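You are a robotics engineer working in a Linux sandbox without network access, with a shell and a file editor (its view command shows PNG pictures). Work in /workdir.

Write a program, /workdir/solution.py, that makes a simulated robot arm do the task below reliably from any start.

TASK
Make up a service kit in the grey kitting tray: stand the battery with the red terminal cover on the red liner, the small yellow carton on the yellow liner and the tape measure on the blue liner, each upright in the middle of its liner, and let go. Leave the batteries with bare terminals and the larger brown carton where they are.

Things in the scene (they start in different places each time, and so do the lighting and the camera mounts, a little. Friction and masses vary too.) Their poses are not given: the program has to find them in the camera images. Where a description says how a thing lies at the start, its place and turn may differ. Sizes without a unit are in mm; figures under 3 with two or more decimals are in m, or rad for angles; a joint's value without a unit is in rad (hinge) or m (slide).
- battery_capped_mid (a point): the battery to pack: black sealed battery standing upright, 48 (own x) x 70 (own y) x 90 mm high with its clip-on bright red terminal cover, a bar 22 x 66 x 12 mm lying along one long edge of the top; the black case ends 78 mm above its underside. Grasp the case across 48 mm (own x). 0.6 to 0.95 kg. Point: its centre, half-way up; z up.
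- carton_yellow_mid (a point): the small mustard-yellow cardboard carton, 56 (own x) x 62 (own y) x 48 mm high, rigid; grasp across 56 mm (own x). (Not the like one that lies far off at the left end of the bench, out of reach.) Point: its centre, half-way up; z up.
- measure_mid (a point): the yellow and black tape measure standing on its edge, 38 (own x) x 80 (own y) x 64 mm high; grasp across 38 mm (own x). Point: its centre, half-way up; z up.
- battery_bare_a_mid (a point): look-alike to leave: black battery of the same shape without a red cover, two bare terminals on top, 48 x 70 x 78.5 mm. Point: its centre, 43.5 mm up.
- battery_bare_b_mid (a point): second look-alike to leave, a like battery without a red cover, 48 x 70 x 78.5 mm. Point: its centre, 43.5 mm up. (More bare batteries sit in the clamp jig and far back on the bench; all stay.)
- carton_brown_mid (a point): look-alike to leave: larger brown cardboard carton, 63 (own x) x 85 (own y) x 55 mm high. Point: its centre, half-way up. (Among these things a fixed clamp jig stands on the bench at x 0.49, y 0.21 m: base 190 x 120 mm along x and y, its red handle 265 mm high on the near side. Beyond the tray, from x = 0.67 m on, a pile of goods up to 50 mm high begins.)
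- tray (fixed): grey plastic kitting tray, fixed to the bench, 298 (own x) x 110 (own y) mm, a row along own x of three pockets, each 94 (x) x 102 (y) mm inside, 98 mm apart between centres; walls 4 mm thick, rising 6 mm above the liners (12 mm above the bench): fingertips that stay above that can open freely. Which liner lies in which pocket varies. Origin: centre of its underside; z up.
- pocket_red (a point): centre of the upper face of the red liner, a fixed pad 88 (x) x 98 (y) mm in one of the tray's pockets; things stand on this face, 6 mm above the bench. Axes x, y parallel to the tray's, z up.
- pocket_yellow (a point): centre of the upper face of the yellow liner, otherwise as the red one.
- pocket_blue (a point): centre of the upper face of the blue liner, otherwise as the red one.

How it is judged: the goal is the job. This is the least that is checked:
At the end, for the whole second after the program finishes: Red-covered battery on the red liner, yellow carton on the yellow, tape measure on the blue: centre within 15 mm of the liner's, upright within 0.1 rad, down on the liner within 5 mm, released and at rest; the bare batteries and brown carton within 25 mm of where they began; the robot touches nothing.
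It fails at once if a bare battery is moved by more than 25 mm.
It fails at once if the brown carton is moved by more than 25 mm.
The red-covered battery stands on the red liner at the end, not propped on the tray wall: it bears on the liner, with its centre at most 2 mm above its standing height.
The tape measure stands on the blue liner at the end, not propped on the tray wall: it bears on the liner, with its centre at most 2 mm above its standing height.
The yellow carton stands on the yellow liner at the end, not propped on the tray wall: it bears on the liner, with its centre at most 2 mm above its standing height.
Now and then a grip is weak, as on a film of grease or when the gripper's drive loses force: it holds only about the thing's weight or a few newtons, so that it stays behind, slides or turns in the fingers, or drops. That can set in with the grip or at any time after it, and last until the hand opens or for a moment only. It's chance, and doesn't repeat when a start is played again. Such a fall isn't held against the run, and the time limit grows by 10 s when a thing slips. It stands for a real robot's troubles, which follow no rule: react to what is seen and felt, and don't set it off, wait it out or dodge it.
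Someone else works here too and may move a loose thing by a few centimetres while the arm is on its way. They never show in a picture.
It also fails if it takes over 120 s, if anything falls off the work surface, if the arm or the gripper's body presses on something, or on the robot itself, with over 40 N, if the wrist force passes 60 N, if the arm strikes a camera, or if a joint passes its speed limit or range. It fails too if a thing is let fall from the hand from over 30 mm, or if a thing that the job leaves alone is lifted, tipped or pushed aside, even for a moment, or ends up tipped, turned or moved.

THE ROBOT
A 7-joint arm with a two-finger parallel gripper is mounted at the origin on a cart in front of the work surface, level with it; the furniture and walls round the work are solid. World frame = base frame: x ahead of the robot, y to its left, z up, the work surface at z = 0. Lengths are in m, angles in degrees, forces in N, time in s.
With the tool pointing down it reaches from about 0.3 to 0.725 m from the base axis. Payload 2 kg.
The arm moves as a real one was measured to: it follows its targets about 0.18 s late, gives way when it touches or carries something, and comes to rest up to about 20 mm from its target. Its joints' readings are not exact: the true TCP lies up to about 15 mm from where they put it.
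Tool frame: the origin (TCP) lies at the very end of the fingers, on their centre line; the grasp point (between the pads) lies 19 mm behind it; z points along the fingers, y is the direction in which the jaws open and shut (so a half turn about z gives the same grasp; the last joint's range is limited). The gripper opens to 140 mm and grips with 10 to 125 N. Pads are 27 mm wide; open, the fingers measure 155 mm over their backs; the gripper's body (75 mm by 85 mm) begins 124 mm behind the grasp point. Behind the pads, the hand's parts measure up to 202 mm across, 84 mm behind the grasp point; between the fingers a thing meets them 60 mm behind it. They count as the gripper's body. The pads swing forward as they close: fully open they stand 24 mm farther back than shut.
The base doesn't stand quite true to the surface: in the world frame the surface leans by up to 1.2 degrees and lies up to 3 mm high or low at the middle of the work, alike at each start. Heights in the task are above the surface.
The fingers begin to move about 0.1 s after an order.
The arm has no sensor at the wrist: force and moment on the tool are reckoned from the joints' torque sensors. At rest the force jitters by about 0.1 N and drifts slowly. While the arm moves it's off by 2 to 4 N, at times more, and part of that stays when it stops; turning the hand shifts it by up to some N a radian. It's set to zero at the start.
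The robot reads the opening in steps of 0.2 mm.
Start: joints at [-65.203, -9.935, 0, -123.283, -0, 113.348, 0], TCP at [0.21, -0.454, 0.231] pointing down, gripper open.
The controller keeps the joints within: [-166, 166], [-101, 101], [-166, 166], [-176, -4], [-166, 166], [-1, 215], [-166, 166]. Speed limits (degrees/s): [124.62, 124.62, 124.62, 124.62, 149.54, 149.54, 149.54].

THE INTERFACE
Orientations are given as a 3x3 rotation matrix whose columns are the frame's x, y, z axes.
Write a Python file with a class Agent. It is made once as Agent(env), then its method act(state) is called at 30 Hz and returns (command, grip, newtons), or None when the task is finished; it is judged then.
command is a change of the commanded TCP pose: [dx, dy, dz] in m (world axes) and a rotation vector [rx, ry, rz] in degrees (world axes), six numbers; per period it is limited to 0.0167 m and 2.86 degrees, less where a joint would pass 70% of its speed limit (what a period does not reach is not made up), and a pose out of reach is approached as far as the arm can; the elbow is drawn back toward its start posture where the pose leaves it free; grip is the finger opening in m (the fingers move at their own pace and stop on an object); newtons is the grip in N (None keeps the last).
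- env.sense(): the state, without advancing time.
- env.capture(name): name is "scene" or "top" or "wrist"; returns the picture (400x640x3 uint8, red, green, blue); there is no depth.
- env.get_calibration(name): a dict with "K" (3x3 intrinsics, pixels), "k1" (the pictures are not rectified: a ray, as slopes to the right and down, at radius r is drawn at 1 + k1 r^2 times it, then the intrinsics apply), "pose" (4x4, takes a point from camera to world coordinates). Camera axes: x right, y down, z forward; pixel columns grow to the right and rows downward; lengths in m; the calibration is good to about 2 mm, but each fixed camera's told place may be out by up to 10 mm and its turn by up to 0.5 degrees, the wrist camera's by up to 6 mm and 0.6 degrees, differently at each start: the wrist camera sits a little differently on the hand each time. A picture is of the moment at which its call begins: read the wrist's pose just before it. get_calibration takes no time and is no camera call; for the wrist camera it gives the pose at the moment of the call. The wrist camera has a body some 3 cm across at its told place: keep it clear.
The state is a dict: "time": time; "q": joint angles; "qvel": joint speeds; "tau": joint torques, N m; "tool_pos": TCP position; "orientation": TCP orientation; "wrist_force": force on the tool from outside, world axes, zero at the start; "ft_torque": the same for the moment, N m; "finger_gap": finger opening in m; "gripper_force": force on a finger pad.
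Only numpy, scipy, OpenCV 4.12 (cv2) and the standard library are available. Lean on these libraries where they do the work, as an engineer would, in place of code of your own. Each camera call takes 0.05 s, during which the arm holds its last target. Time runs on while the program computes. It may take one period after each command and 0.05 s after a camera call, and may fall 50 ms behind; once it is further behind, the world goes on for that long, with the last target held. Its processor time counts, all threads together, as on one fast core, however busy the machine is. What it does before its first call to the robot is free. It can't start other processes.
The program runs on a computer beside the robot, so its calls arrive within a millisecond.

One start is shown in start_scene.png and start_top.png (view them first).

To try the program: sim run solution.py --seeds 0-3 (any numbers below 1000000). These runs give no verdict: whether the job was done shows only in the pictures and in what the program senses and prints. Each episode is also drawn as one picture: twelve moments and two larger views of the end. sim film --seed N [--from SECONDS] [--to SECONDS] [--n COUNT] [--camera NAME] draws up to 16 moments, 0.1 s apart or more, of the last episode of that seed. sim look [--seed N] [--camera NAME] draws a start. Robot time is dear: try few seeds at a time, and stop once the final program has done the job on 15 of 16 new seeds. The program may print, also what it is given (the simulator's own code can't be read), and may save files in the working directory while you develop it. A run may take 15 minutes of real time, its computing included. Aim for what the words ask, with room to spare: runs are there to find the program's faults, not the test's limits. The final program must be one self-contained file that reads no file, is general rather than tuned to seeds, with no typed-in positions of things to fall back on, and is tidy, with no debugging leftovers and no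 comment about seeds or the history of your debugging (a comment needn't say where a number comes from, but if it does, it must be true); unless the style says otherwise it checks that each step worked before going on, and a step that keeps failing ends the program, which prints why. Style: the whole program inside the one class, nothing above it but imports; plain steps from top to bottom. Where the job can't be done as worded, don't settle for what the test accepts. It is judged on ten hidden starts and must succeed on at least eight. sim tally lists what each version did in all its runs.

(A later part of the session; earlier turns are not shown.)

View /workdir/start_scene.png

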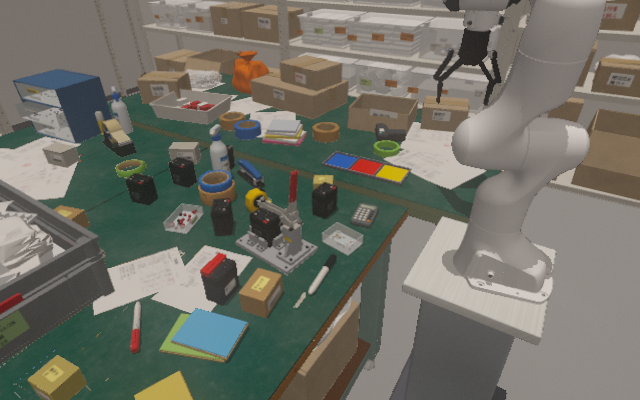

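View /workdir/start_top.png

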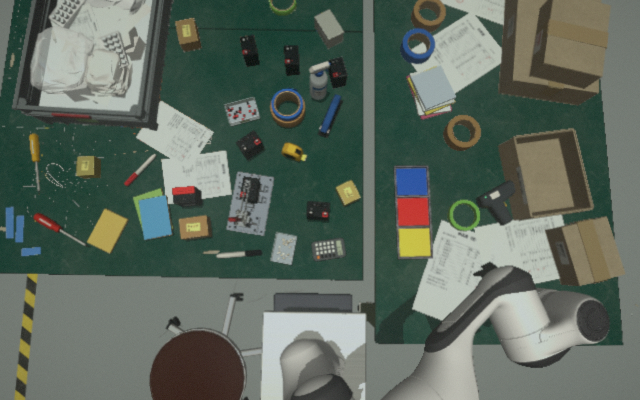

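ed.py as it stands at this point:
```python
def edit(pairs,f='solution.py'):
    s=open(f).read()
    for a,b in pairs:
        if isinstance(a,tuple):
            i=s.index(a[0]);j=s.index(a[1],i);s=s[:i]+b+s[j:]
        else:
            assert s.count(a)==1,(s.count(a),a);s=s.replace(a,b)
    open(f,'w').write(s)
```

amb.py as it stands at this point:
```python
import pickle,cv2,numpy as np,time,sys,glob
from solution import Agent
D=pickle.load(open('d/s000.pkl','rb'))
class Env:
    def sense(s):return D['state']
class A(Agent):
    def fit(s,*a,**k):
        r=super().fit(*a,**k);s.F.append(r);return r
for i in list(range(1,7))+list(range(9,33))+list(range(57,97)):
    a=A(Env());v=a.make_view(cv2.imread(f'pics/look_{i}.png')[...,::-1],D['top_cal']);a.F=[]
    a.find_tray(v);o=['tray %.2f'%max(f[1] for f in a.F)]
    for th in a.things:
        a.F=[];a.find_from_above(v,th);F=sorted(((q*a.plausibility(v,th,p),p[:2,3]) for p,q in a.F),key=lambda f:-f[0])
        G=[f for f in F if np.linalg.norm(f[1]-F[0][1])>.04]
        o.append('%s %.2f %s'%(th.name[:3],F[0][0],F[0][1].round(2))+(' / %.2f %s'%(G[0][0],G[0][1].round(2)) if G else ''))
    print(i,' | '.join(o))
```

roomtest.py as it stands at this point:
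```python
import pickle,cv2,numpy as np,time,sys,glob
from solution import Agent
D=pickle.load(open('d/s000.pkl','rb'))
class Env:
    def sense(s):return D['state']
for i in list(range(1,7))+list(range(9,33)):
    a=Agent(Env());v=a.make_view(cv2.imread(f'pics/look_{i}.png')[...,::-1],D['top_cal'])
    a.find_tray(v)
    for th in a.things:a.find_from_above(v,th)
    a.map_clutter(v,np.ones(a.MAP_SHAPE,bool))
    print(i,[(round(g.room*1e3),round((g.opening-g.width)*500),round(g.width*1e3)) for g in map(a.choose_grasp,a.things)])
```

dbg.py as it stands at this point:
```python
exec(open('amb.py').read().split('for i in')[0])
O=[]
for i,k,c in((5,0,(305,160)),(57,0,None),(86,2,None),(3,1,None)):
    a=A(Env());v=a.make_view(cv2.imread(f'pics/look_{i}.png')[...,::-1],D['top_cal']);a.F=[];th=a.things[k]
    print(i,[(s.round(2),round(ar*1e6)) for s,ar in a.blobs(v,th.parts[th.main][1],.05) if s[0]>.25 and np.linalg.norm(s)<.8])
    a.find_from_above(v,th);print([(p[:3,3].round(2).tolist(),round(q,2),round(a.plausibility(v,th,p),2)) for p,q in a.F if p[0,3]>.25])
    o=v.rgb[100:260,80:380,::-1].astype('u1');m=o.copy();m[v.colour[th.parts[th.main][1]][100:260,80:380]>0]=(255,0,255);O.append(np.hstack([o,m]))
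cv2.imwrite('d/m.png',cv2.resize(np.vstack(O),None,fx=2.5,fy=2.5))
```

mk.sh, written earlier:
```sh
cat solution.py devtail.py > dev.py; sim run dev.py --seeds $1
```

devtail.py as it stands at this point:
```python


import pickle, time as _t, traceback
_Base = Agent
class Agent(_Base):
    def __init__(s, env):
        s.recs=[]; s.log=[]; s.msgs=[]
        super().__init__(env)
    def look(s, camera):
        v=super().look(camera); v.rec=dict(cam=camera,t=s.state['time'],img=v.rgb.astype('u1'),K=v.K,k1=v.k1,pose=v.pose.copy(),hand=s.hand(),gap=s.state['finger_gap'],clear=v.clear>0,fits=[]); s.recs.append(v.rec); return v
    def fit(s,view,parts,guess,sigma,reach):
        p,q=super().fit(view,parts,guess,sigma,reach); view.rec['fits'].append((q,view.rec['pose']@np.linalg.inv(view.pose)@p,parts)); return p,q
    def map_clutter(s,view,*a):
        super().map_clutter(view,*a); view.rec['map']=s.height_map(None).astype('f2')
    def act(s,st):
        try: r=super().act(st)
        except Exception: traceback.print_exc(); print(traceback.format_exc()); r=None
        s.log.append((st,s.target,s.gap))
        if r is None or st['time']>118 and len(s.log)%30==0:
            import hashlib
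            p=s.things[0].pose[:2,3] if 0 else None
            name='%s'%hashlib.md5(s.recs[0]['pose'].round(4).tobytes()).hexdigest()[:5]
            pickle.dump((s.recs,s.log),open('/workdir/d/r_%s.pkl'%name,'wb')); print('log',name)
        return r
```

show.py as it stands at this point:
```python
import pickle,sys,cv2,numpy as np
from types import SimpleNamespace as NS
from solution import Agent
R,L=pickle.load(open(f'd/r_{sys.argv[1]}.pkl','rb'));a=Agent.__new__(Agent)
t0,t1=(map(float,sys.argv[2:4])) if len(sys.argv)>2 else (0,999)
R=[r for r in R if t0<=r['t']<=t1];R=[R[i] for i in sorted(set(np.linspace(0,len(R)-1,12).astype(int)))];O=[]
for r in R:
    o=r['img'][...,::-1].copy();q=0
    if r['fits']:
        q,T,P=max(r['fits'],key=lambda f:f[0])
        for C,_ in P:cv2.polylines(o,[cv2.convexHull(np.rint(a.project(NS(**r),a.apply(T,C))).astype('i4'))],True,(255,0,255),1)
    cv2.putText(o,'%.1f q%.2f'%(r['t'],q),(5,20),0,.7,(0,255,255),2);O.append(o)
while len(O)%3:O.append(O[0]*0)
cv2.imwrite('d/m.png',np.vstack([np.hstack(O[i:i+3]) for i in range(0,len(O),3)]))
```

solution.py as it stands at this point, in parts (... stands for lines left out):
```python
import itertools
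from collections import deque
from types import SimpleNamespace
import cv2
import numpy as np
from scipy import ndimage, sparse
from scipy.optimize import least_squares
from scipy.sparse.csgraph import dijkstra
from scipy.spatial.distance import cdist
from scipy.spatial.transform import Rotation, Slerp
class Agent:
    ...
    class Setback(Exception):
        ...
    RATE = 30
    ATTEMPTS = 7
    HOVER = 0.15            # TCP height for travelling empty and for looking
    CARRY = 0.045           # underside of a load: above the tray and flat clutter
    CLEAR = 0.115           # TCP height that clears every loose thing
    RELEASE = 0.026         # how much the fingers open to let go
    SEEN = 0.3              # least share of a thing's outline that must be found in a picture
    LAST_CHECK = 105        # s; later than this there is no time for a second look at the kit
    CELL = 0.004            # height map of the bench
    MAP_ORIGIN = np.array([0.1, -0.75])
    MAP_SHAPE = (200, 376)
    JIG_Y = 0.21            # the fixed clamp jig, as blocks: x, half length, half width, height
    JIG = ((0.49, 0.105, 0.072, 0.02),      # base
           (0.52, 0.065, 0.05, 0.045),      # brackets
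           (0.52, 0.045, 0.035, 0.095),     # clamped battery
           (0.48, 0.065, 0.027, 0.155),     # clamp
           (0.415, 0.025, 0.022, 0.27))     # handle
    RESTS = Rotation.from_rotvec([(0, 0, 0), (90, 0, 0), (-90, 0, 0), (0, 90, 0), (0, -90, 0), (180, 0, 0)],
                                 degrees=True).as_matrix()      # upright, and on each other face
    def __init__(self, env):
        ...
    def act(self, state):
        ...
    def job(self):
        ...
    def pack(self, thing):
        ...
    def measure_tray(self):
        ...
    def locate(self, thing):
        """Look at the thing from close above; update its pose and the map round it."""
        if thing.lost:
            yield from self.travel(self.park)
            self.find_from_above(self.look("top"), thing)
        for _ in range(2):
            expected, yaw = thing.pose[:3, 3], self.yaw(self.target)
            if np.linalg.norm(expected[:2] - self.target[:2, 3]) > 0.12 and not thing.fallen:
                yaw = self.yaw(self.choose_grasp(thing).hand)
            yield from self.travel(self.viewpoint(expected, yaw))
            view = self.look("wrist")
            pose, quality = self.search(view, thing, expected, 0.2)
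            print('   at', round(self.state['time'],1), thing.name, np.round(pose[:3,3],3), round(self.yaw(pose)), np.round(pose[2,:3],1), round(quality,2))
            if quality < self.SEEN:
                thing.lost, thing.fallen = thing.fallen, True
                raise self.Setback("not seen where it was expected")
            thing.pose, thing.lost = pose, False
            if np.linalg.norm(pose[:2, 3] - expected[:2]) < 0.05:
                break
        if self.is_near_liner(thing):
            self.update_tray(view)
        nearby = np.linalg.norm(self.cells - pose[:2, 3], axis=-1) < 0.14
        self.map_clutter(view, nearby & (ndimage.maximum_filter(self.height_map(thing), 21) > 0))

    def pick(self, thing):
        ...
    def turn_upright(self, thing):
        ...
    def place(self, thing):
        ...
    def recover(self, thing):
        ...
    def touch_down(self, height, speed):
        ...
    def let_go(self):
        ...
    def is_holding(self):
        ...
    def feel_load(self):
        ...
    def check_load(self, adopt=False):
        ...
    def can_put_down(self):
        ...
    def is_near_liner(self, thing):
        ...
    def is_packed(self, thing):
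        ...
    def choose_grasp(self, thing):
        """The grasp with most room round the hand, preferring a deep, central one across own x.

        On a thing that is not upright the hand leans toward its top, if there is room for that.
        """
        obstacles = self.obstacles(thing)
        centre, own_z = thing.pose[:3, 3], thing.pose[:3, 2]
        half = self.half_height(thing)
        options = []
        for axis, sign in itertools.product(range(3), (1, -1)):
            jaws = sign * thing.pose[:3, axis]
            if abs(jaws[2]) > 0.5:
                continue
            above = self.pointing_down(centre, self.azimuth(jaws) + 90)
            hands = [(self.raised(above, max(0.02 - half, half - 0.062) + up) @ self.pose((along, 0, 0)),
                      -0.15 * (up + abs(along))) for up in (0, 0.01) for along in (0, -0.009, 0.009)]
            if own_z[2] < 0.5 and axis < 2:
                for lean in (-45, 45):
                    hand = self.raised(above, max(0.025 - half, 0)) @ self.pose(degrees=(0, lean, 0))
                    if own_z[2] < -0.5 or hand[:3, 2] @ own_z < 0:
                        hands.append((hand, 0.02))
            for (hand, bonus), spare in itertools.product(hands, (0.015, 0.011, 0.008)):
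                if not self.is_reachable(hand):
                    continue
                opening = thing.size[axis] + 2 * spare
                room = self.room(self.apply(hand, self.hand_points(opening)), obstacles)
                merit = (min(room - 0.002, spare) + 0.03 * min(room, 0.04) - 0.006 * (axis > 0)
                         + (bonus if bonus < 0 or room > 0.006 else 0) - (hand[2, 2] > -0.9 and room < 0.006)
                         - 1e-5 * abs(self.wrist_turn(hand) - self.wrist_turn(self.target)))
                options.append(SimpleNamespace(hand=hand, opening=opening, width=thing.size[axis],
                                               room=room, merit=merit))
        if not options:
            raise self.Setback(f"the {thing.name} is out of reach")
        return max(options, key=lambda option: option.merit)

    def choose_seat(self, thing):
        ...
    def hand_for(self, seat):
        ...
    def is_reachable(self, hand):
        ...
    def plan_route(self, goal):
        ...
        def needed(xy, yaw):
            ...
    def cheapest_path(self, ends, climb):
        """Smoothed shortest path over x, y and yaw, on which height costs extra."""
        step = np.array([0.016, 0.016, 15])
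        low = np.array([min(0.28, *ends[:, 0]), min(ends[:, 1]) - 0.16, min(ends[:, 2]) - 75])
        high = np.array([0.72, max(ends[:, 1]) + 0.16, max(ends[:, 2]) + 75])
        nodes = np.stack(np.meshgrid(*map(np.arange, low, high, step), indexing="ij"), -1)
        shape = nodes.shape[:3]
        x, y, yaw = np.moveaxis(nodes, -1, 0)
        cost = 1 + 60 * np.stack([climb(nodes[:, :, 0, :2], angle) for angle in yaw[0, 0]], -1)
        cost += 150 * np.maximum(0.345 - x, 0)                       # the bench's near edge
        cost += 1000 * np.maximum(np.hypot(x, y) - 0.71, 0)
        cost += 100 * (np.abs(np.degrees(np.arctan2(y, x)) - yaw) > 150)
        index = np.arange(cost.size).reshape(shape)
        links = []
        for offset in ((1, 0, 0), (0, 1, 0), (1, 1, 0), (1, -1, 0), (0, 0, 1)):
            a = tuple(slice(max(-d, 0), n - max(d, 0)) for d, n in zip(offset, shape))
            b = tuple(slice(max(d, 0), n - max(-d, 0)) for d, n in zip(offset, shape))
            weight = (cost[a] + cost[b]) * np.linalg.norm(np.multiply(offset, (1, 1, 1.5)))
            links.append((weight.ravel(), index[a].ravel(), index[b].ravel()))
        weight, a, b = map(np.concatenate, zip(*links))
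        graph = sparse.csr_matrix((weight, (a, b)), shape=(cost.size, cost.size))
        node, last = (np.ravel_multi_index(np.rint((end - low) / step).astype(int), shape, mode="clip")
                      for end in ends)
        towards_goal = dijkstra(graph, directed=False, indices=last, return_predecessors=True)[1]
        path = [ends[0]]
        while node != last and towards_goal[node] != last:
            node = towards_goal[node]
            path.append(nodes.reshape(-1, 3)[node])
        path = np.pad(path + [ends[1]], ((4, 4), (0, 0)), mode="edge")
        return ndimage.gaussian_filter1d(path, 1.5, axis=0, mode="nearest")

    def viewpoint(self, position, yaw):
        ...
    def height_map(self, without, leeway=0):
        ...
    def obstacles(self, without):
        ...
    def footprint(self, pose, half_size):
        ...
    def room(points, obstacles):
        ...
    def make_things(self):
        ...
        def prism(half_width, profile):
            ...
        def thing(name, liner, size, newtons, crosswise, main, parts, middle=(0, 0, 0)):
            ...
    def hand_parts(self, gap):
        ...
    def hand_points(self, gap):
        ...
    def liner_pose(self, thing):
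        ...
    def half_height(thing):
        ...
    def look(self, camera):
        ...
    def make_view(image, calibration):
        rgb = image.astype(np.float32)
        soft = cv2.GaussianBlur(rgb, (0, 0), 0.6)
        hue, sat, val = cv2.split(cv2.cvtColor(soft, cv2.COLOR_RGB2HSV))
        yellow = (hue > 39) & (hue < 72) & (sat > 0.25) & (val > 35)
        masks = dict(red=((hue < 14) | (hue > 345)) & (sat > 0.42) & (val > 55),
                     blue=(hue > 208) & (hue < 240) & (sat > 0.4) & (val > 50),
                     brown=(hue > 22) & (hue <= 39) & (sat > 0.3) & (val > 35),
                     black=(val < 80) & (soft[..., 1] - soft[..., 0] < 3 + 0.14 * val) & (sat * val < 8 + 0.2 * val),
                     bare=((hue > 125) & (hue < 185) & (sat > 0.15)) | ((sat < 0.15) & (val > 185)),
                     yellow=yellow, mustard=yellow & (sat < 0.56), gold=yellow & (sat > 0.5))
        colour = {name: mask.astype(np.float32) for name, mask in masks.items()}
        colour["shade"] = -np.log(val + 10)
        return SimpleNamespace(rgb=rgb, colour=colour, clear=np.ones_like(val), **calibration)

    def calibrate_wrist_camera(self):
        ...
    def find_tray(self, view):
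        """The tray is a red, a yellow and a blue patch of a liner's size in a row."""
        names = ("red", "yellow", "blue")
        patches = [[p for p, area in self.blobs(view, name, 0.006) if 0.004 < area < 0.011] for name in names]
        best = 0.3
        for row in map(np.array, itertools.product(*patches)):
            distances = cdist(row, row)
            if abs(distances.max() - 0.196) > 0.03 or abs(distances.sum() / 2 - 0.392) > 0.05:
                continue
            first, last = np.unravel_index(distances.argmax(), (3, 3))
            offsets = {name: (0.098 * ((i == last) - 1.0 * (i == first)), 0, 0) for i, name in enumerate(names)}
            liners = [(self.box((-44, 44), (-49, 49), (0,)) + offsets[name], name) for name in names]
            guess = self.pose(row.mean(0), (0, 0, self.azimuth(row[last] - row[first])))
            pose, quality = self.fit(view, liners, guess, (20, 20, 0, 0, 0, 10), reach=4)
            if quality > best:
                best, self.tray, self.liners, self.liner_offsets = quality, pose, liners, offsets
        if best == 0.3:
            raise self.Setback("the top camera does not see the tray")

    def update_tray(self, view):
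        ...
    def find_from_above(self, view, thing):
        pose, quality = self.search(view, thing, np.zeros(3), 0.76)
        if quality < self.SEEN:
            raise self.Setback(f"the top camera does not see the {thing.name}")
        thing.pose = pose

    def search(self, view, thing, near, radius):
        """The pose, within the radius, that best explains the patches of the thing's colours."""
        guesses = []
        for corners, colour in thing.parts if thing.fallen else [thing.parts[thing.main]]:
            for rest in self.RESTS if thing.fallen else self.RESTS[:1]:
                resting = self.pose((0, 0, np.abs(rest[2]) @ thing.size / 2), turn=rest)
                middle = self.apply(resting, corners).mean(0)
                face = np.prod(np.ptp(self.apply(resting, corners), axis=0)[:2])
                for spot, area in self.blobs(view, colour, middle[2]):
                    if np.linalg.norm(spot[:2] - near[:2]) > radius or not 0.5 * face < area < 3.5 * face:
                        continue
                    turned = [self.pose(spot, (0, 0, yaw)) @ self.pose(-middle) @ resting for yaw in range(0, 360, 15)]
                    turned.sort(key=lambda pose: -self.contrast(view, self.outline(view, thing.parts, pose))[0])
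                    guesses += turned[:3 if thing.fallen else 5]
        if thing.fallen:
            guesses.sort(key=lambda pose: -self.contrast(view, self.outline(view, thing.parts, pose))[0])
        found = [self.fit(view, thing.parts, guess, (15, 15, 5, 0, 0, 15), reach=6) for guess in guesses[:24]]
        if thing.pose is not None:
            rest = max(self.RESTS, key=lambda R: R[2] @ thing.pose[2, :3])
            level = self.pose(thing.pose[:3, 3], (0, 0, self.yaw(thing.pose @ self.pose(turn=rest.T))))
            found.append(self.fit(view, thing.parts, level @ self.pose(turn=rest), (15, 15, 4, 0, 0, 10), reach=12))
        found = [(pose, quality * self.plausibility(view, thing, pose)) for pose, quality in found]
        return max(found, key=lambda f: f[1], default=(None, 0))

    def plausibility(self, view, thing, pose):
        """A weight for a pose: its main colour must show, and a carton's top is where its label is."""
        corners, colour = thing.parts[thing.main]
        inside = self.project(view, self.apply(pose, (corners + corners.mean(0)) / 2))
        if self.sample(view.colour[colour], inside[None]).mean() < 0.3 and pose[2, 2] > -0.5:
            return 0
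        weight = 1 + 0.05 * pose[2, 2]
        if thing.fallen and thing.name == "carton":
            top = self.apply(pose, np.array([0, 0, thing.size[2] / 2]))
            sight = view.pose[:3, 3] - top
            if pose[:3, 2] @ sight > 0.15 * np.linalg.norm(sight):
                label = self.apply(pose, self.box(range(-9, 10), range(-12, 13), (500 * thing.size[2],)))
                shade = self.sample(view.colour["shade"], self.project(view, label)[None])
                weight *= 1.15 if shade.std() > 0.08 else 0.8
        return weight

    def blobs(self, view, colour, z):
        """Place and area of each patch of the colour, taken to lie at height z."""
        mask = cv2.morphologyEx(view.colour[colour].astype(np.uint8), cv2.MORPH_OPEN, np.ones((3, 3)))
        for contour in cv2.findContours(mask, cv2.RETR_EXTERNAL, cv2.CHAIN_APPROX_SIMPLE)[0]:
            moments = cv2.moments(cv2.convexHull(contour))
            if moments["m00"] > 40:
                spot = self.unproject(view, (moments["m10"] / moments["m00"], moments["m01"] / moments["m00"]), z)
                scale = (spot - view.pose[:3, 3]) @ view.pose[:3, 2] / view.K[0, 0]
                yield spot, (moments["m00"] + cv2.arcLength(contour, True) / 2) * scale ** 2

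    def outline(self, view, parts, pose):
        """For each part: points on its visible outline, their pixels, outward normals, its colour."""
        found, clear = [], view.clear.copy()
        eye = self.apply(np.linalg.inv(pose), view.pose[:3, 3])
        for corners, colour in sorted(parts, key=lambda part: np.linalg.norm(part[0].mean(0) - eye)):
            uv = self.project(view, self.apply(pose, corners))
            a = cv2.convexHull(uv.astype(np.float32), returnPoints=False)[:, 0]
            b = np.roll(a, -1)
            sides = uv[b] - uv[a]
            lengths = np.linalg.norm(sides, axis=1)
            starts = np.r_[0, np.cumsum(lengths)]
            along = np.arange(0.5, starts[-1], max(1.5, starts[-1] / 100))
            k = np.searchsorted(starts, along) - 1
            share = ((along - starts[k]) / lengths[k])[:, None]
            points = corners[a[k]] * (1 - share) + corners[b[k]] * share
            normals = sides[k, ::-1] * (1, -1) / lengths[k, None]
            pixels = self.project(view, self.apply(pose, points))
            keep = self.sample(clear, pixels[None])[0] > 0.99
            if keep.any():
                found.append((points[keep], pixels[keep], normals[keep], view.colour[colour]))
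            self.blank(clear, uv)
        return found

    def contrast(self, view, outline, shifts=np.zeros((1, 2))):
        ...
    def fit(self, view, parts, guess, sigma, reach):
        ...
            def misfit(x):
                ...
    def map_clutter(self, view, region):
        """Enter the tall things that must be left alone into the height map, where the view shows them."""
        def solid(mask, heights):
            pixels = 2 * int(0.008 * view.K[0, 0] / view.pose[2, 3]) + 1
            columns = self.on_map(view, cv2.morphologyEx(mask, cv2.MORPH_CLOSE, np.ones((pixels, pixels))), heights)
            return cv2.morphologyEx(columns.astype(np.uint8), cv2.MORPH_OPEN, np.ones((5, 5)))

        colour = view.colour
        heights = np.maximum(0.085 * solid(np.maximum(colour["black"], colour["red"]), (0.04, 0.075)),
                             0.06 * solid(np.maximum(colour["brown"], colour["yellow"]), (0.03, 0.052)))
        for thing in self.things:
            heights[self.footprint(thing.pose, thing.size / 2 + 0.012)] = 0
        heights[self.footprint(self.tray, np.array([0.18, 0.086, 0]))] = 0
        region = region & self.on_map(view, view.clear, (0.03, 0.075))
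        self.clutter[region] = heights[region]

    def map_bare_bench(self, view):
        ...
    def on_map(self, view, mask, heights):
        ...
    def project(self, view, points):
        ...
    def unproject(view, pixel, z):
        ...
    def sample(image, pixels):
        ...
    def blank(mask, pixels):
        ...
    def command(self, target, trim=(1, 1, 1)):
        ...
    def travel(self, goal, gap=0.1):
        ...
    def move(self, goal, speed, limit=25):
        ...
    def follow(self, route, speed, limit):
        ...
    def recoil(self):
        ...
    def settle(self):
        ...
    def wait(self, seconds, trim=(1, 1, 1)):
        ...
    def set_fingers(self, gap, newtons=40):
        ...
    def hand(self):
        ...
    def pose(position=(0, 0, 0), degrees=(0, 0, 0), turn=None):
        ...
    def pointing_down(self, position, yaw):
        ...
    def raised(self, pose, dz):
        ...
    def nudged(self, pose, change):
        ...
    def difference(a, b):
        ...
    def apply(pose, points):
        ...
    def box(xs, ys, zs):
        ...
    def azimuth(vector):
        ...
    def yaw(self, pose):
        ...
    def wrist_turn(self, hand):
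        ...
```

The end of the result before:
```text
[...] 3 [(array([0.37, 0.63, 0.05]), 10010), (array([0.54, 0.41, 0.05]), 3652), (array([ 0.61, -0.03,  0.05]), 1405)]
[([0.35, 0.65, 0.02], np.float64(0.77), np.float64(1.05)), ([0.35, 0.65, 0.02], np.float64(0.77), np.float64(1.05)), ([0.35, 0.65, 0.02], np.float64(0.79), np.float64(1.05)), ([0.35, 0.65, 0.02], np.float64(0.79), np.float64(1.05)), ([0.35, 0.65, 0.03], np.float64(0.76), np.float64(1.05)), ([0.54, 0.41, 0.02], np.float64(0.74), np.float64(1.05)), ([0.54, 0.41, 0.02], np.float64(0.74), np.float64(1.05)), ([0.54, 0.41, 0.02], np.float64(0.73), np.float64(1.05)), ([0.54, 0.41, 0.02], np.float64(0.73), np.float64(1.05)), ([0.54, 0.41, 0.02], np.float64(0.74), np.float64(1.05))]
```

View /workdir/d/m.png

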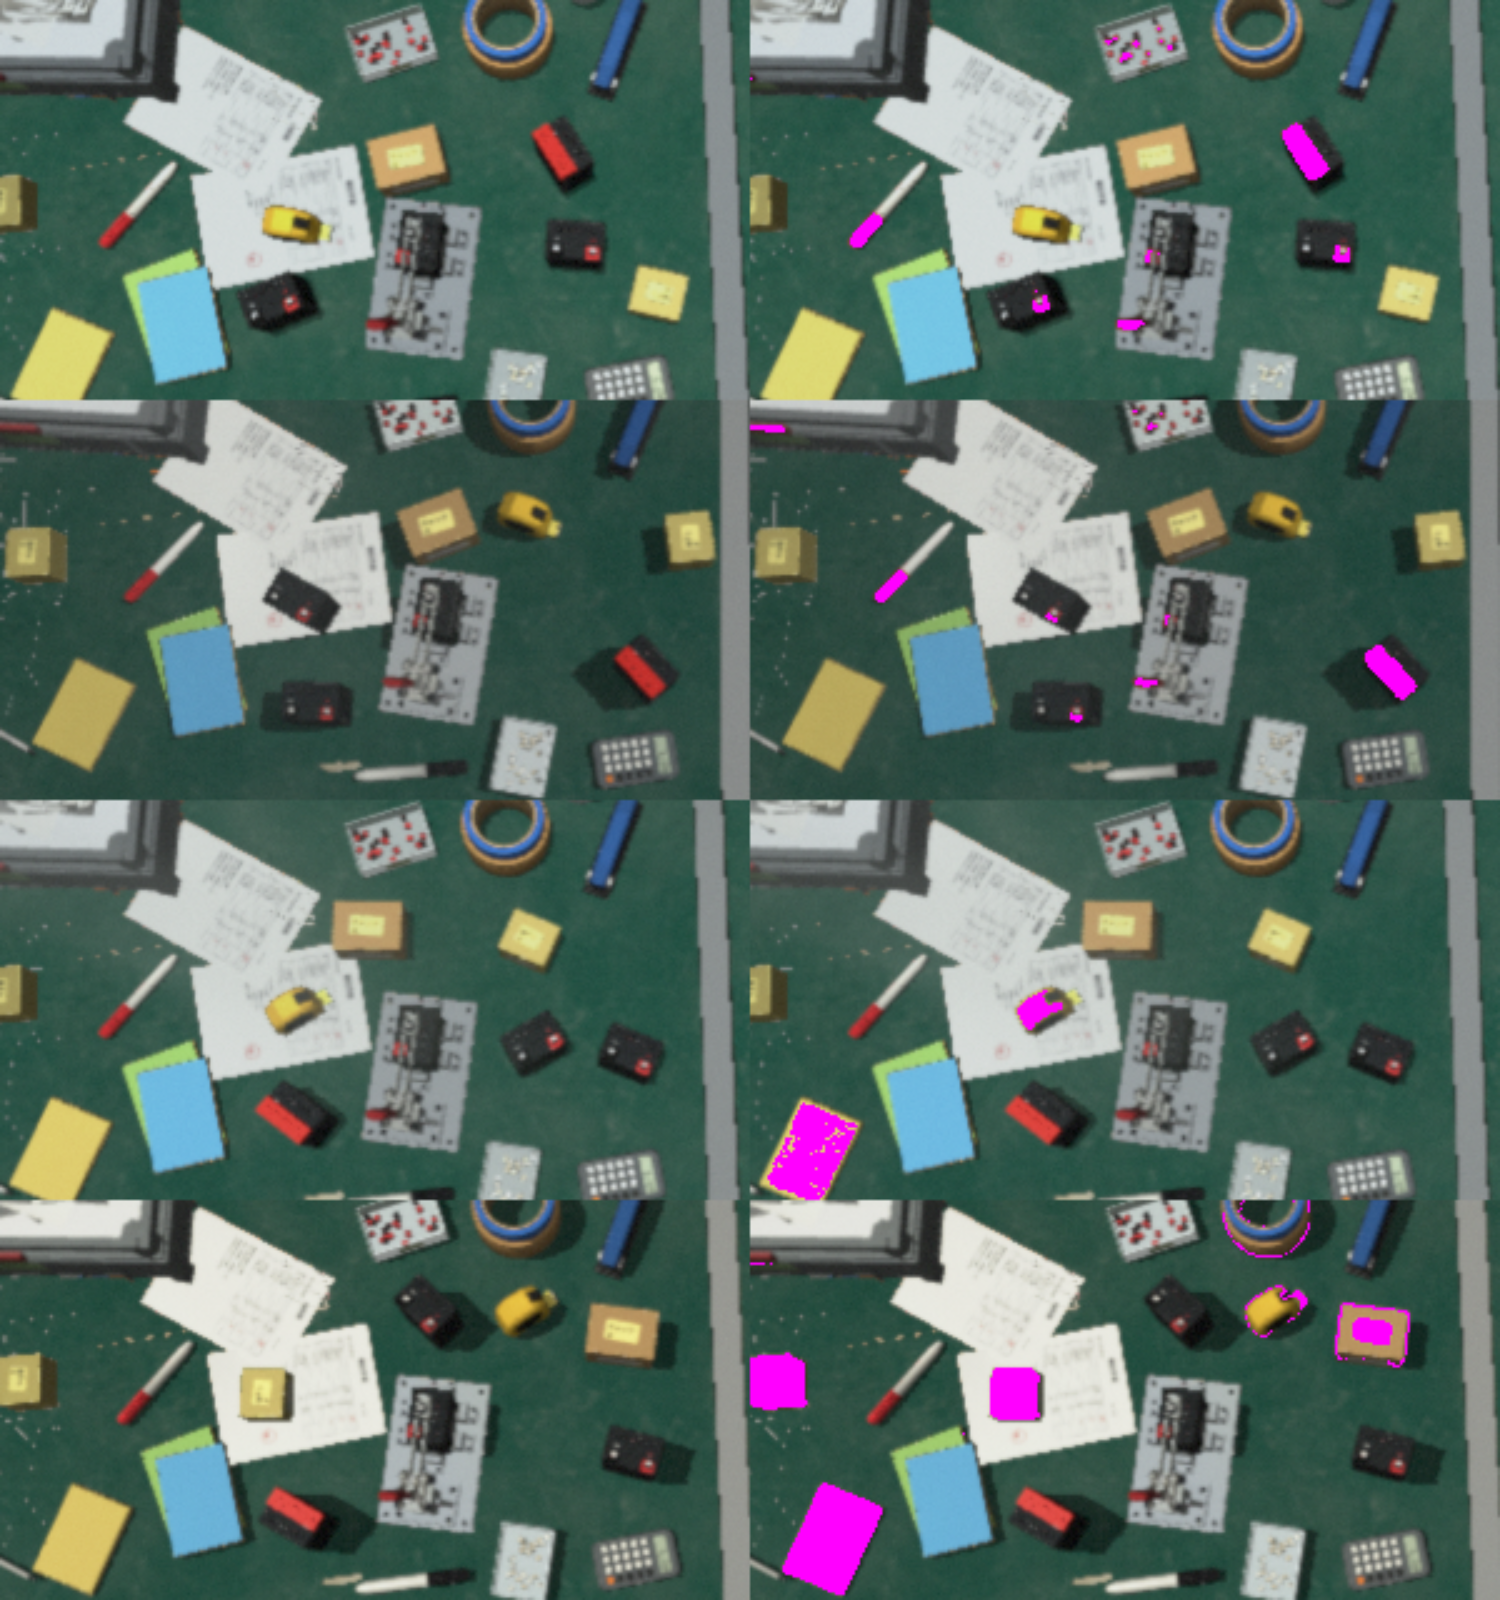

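```bash
cd /workdir; cat > e3.py <<'E'
from ed import edit
edit([
(("        guesses = []\n        for corners, colour in thing.parts if","        found = [self.fit(view, thing.parts, guess"),'''        guesses = []
        for corners, colour in thing.parts if thing.fallen else [thing.parts[thing.main]]:
            for rest in self.RESTS if thing.fallen else self.RESTS[:1]:
                resting = self.pose((0, 0, np.abs(rest[2]) @ thing.size / 2), turn=rest)
                middle = self.apply(resting, corners).mean(0)
                for spot, area in self.blobs(view, colour, middle[2]):
                    if np.linalg.norm(spot[:2] - near[:2]) > radius or spot[0] < self.BENCH_EDGE:
                        continue
                    for yaw in range(0, 360, 15):
                        pose = self.pose(spot, (0, 0, yaw)) @ self.pose(-middle) @ resting
                        if 0.45 < area / self.area(view, self.apply(pose, corners)) < 1.7:
                            guesses.append((self.contrast(view, self.outline(view, thing.parts, pose))[0], pose))
        guesses = [pose for _, pose in sorted(guesses, key=lambda guess: -guess[0])][:30 if thing.fallen else 8]
'''),
("for guess in guesses[:24]]","for guess in guesses]"),
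(("                scale = (spot","    def outline("),'''                yield spot, moments["m00"] + cv2.arcLength(contour, True) / 2

    def area(self, view, points):
        return cv2.contourArea(cv2.convexHull(self.project(view, points).astype(np.float32)))

'''),
("Place and area of each patch of the colour, taken to lie at height z.","Place and pixel area of each patch of the colour, taken to lie at height z."),
("""        patches = [[p for p, area in self.blobs(view, name, 0.006) if 0.004 < area < 0.011] for name in names]
""","""        liner = self.box((-44, 44), (-49, 49), (0,))
        patches = [[spot for spot, area in self.blobs(view, name, 0.006)
                    if 0.45 < area / self.area(view, liner + spot) < 1.3] for name in names]
"""),
("[(self.box((-44, 44), (-49, 49), (0,)) + offsets","[(liner + offsets"),
("gold=yellow & (sat > 0.5)","gold=yellow & (sat > 0.45)"),
("    JIG_Y = 0.21 ","    BENCH_EDGE = 0.25       # x of the bench's near edge\n    JIG_Y = 0.21 "),
("np.maximum(0.345 - x, 0)                       # the bench's near edge","np.maximum(self.BENCH_EDGE + 0.095 - x, 0)"),
("0.072, 0.02),      # base","0.072, 0.015),     # base"),
("np.zeros(3), 0.76)","np.zeros(3), 0.75)"),
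("""        heights[self.footprint(self.tray, np.array([0.18, 0.086, 0]))] = 0
""","""        heights[self.footprint(self.tray, np.array([0.18, 0.086, 0]))] = 0
        heights = ndimage.grey_opening(heights, 3)
"""),
])
E
python3 e3.py; python3 amb.py | awk '{print}' > d/amb.txt; python3 - <<'E'
import re
for l in open('/workdir/d/amb.txt'):
    for p in l.split('|')[1:]:
        q=[float(x) for x in re.findall(r'(?:^ \w+|/) (\d\.\d\d)',p)]
        if q[0]<.72 or len(q)>1 and q[0]-q[1]<.35: print(l.split()[0],p)
E
wc -l d/amb.txt; python3 roomtest.py | paste - -
```

```text
2  tap 0.86 [0.63 0.23] / 0.52 [ 0.48 -0.05]

17  tap 0.82 [0.39 0.36] / 0.51 [ 0.53 -0.01]

20  tap 0.82 [0.66 0.09] / 0.51 [0.43 0.36]

24  car 0.71 [0.56 0.33] 
71  tap 0.85 [0.4  0.34] / 0.51 [0.58 0.02]

75  tap 0.84 [0.38 0.33] / 0.52 [ 0.55 -0.08]

86  tap 0.53 [0.52 0.38]

94  tap 0.84 [0.52 0.35] / 0.57 [0.43 0.35]

70 d/amb.txt
1 [(36, 15, 70), (29, 15, 56), (49, 15, 38)]	2 [(55, 15, 48), (75, 15, 56), (18, 15, 66)]
3 [(54, 15, 48), (101, 15, 56), (44, 15, 38)]	4 [(42, 15, 48), (16, 15, 56), (31, 15, 38)]
5 [(50, 15, 48), (61, 15, 56), (20, 15, 38)]	6 [(18, 15, 48), (62, 15, 56), (46, 15, 38)]
9 [(23, 15, 48), (47, 15, 62), (64, 15, 38)]	10 [(47, 15, 48), (1000, 15, 56), (33, 15, 38)]
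11 [(43, 15, 48), (22, 15, 56), (18, 15, 66)]	12 [(29, 15, 48), (1, 11, 56), (49, 15, 38)]
13 [(34, 15, 48), (13, 11, 56), (43, 15, 38)]	14 [(26, 15, 48), (36, 15, 56), (39, 15, 38)]
15 [(39, 15, 48), (31, 15, 56), (67, 15, 38)]	16 [(27, 15, 48), (19, 15, 56), (51, 15, 38)]
17 [(32, 15, 70), (12, 15, 56), (26, 15, 38)]	18 [(18, 15, 48), (43, 15, 56), (20, 15, 38)]
19 [(33, 15, 48), (10, 11, 56), (57, 15, 38)]	20 [(32, 15, 48), (28, 15, 62), (46, 15, 38)]
21 [(20, 15, 70), (22, 15, 62), (29, 15, 38)]	22 [(19, 15, 48), (107, 15, 56), (27, 15, 38)]
23 [(18, 15, 48), (68, 15, 56), (59, 15, 38)]	24 [(89, 15, 48), (26, 15, 56), (74, 15, 38)]
25 [(53, 15, 48), (18, 15, 56), (29, 15, 38)]	26 [(61, 15, 48), (18, 15, 56), (38, 15, 66)]
27 [(17, 15, 48), (37, 15, 62), (47, 15, 38)]	28 [(70, 15, 48), (56, 15, 56), (67, 15, 38)]
29 [(12, 11, 48), (15, 15, 56), (1000, 15, 38)]	30 [(24, 15, 48), (49, 15, 56), (59, 15, 38)]
31 [(41, 15, 48), (32, 15, 56), (25, 15, 66)]	32 [(21, 15, 48), (54, 15, 62), (23, 15, 38)]
```

```bash
cd /workdir; cat > e4.py <<'E'
from ed import edit
edit([
("""        weight = 1 + 0.05""","""        if any(np.linalg.norm(other.pose[:2, 3] - pose[:2, 3]) < 0.025
               for other in self.things if other is not thing and other.pose is not None):
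            return 0
        weight = 1 + 0.05"""),
("its main colour must show, and a carton's top is where its label is.","its main colour must show, its place be free, a carton's label be on its top."),
("- 0.006 * (axis > 0)","- max(0.006, thing.crosswise) * (axis > 0)"),
("""            print('   at', round""","""            if pose is not None: print('   at', round"""),
])
E
python3 e4.py; sh mk.sh 14-17
```

```text
seed 14: stopped at 58.53 s: the program stopped with an error, or used up its computing time (58.53 s, 1.62 s of it while the program computed)
  peaks (forces smoothed over 0.04 s; joint_speed as a share of its limit): {'wrist_N': 9.87, 'joint_speed': 0.5}
  printed:
    Traceback (most recent call last):
      File "/workdir/dev.py", line 903, in act
        pickle.dump((s.recs,s.log),open('/workdir/d/r_%s.pkl'%name,'wb')); print('log',name)
        ~~~~~~~~~~~^^^^^^^^^^^^^^^^^^^^^^^^^^^^^^^^^^^^^^^^^^^^^^^^^^^^^^
    OSError: [Errno 27] File too large
       at 5.2 battery [ 0.485 -0.027  0.049] 30 [0. 0. 1.] 0.73
       grasp room 37 spare 15 width 70 [ 0. -0. -1.]
       touch -9.0
       at 18.3 battery [ 0.424 -0.361  0.042] 8 [0. 0. 1.] 0.49
       on liner battery [ 5.  -4.2 34.9] 179.4
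       at 20.4 carton [ 0.577 -0.018  0.028] -67 [0. 0. 1.] 0.91
       grasp room 15 spare 11 width 56 [ 0. -0. -1.]
       touch -1.9
       at 33.2 carton [ 0.526 -0.352  0.024] -82 [0. 0. 1.] 0.74
       on liner carton [ 1.1  0.4 15. ] 89.8
       at 36.7 tape measure [0.448 0.362 0.039] 149 [0. 0. 1.] 0.84
       grasp room 32 spare 15 width 38 [ 0. -0. -1.]
       held 43.8 [2.1 0.1 3. ] 0.42 0.71
       held 44.2 [2.1 0.  2.9] 0.42 0.71
       touch -1.7
       at 53.6 tape measure [ 0.327 -0.385  0.035] 9 [0. 0. 1.] 0.71
       on liner tape measure [ 1.3  0.4 29.8] 179.8
       at 56.2 carton [ 0.527 -0.352  0.025] -82 [0. 0. 1.] 0.79
       on liner carton [ 1.   0.1 17.6] 89.6
       at 58.5 battery [ 0.421 -0.368  0.042] 8 [0. 0. 1.] 0.66
       on liner battery [ 4.8  2.4 35.9] 179.0
    Kit complete.
seed 15: stopped at 64.33 s: the program stopped with an error, or used up its computing time (64.33 s, 1.67 s of it while the program computed)
  peaks (forces smoothed over 0.04 s; joint_speed as a share of its limit): {'wrist_N': 8.52, 'joint_speed': 0.53}
  printed:
    Traceback (most recent call last):
      File "/workdir/dev.py", line 903, in act
        pickle.dump((s.recs,s.log),open('/workdir/d/r_%s.pkl'%name,'wb')); print('log',name)
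        ~~~~~~~~~~~^^^^^^^^^^^^^^^^^^^^^^^^^^^^^^^^^^^^^^^^^^^^^^^^^^^^^^
    OSError: [Errno 27] File too large
       at 4.3 tape measure [ 0.472 -0.021  0.032] -159 [0. 0. 1.] 0.94
       grasp room 18 spare 15 width 38 [-0. -0. -1.]
       held 10.8 [ 0.3 -0.1  0.4] 0.38 0.75
       held 11.2 [0.3 0.  0.9] 0.38 0.75
       touch -0.7
       at 16.7 tape measure [ 0.538 -0.365  0.033] 170 [0. 0. 1.] 0.9
       on liner tape measure [-0.2 -0.9 28.3] -180.0
       at 21.4 carton [0.412 0.377 0.03 ] 97 [0. 0. 1.] 1.02
       grasp room 42 spare 15 width 56 [ 0. -0. -1.]
       touch -5.1
       at 38.4 carton [ 0.343 -0.332  0.024] -10 [0. 0. 1.] 0.81
       on liner carton [-0.4  1.1 19.9] -0.1
       at 42.7 battery [0.505 0.39  0.049] -17 [0. 0. 1.] 0.6
       grasp room 80 spare 15 width 48 [ 0. -0. -1.]
       held 50.8 [-2.6  0.1 -3.9] 0.68 0.68
       held 52.3 [-2.3  0.  -3.5] 0.69 0.68
       held 53.9 [-2.5 -0.  -4. ] 0.64 0.68
       held 54.2 [-2.5 -0.1 -4. ] 0.58 0.68
       held 55.0 [-2.5 -0.2 -4. ] 0.67 0.68
       held 55.4 [-2.5 -0.2 -4.1] 0.6 0.68
       held 55.7 [-2.7 -0.2 -4.5] 0.61 0.68
       touch 3.2
       at 60.2 battery [ 0.447 -0.34   0.043] -10 [0. 0. 1.] 0.46
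       on liner battery [-0.1  3.8 35.8] -0.4
       at 62.0 carton [ 0.349 -0.329  0.022] -10 [0. 0. 1.] 0.78
       on liner carton [-0.6  1.8 14. ] -0.7
       at 64.3 tape measure [ 0.543 -0.358  0.036] 170 [0. 0. 1.] 0.9
       on liner tape measure [-0.7 -1.5 30.1] 179.9
    Kit complete.
seed 16: ran (57.28 s, 2.13 s of it while the program computed)
  peaks (forces smoothed over 0.04 s; joint_speed as a share of its limit): {'wrist_N': 11.52, 'joint_speed': 0.53}; upsets: ['battery_capped was moved 20 mm at 3.4 s']
  printed:
       at 4.0 tape measure [ 0.6   -0.054  0.036] -167 [0. 0. 1.] 0.67
       grasp room 41 spare 15 width 38 [-0. -0. -1.]
       held 10.3 [ 0.  -0.1  4.3] 0.62 0.69
       held 11.1 [ 0.7 -0.2  4.3] 0.37 0.69
       touch -0.6
       at 16.2 tape measure [ 0.407 -0.324  0.035] 177 [0. 0. 1.] 0.92
       on liner tape measure [ 1.6 -2.2 29.2] -179.9
       at 19.0 battery [0.455 0.023 0.045] -30 [0. 0. 1.] 0.0
    19.0 s, battery: not seen where it was expected
       at 20.0 battery [0.489 0.016 0.046] -31 [0. 0. 1.] 0.78
       grasp room 19 spare 15 width 48 [ 0. -0. -1.]
       touch 0.7
       at 34.0 battery [ 0.309 -0.317  0.04 ] -2 [0. 0. 1.] 0.53
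       on liner battery [ 0.9 -0.2 36.2] 0.9
       at 37.9 carton [0.483 0.323 0.029] 85 [0. 0. 1.] 0.98
       grasp room 16 spare 11 width 56 [ 0.  0. -1.]
       touch -0.4
       at 53.5 carton [ 0.505 -0.329  0.027] 177 [0. 0. 1.] 0.98
       on liner carton [-1.4 -0.2 18.7] 180.0
       at 54.8 battery [ 0.31  -0.316  0.037] -2 [0. 0. 1.] 0.55
       on liner battery [ 1.7  0.7 31.8] 0.9
       at 55.7 tape measure [ 0.409 -0.318  0.035] 177 [0. 0. 1.] 0.88
       on liner tape measure [ 1.6 -2.1 28.4] 179.7
    Kit complete.
    log 92db6
seed 17: stopped at 72.58 s: the program stopped with an error, or used up its computing time (72.58 s, 2.66 s of it while the program computed)
  peaks (forces smoothed over 0.04 s; joint_speed as a share of its limit): {'wrist_N': 20.42, 'joint_speed': 0.51}
  printed:
    Traceback (most recent call last):
      File "/workdir/dev.py", line 903, in act
        pickle.dump((s.recs,s.log),open('/workdir/d/r_%s.pkl'%name,'wb')); print('log',name)
        ~~~~~~~~~~~^^^^^^^^^^^^^^^^^^^^^^^^^^^^^^^^^^^^^^^^^^^^^^^^^^^^^^
    OSError: [Errno 27] File too large
       at 4.6 tape measure [0.684 0.076 0.033] 171 [0. 0. 1.] 0.94
       grasp room 33 spare 15 width 38 [-0.  0. -1.]
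       slip 25 37.3
    10.0 s, tape measure: the grip is slipping
       touch 44.1
       at 12.8 tape measure [0.692 0.072 0.036] 169 [0. 0. 1.] 0.94
       grasp room 25 spare 15 width 38 [-0.  0. -1.]
       touch -1.1
       at 27.0 tape measure [ 0.427 -0.427  0.034] 178 [0. 0. 1.] 0.88
       on liner tape measure [-1.7  2.4 28.9] 0.0
       at 31.9 carton [0.457 0.355 0.029] 111 [0. 0. 1.] 1.01
       grasp room 29 spare 15 width 56 [ 0. -0. -1.]
       touch -4.4
       at 49.3 carton [ 0.326 -0.423  0.026] -2 [0. 0. 1.] 0.98
       on liner carton [ 0.3 -1.5 22. ] -179.8
       at 53.8 battery [0.564 0.375 0.047] -15 [0. 0. 1.] 0.71
       grasp room 70 spare 15 width 48 [ 0. -0. -1.]
       touch 0.4
       at 70.2 battery [ 0.527 -0.435  0.045] -1 [0. 0. 1.] 0.56
       on liner battery [-1.5  1.5 36.9] -179.0
       at 71.5 carton [ 0.328 -0.42   0.025] 178 [0. 0. 1.] 0.95
       on liner carton [-0.  -1.2 19.6] 0.4
       at 72.5 tape measure [ 0.43  -0.423  0.037] 178 [0. 0. 1.] 0.85
       on liner tape measure [-1.9  2.2 30.3] -0.0
    Kit complete.
seed 14 drawn, picture: /workdir/pics/film_20_14.png
seed 15 drawn, picture: /workdir/pics/film_20_15.png
seed 16 drawn, picture: /workdir/pics/film_20_16.png
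seed 17 drawn, picture: /workdir/pics/film_20_17.png
4 run
```

```bash
cd /workdir; rm d/r_[0-9a-f]*.pkl.tmp 2>/dev/null; sed -i "s/img=v.rgb.astype('u1')/img=cv2.imencode('.jpg',v.rgb.astype('u1'),[1,97,cv2.IMWRITE_JPEG_SAMPLING_FACTOR,cv2.IMWRITE_JPEG_SAMPLING_FACTOR_444])[1]/; s/clear=v.clear>0/clear=cv2.imencode('.png',v.clear.astype('u1'))[1]/" devtail.py; sed -i "s/    o=r\['img'\]/    o=(r['img'] if r['img'].ndim==3 else cv2.imdecode(r['img'],1))/" show.py; python3 show.py 92db6 10.2 20.5; cp d/m.png d/m2.png; cat > dbg.py <<'E'
exec(open('amb.py').read().split('for i in')[0])
R,L=pickle.load(open('d/r_92db6.pkl','rb'));r=[r for r in R if 18.8<r['t']<19.2][0]
a=A(Env());a.F=[];v=a.make_view(r['img'],{k:r[k] for k in('K','k1','pose')});v.clear=r['clear'].astype('f4');th=a.things[0]
print([(s.round(3),ar) for s,ar in a.blobs(v,'red',.084)]);print(a.search(v,th,np.array([.47,.02,0]),.2));print([(p[:3,3].round(3).tolist(),round(a.yaw(p)),round(q,2),a.plausibility(v,th,p)) for p,q in a.F])
E
python3 dbg.py
```

View /workdir/d/m2.png

```text
[(array([0.561, 0.027, 0.084]), 281.2989892959595), (array([ 0.37 , -0.223,  0.084]), 573.8345230817795), (array([0.509, 0.013, 0.084]), 5738.325900733471), (array([0.48 , 0.021, 0.084]), 67.44974738359451), (array([0.512, 0.216, 0.084]), 63.32842707633972), (array([0.505, 0.208, 0.084]), 68.03553384542465), (array([0.5  , 0.217, 0.084]), 56.65685415267944)]
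(None, 0)
[]
```

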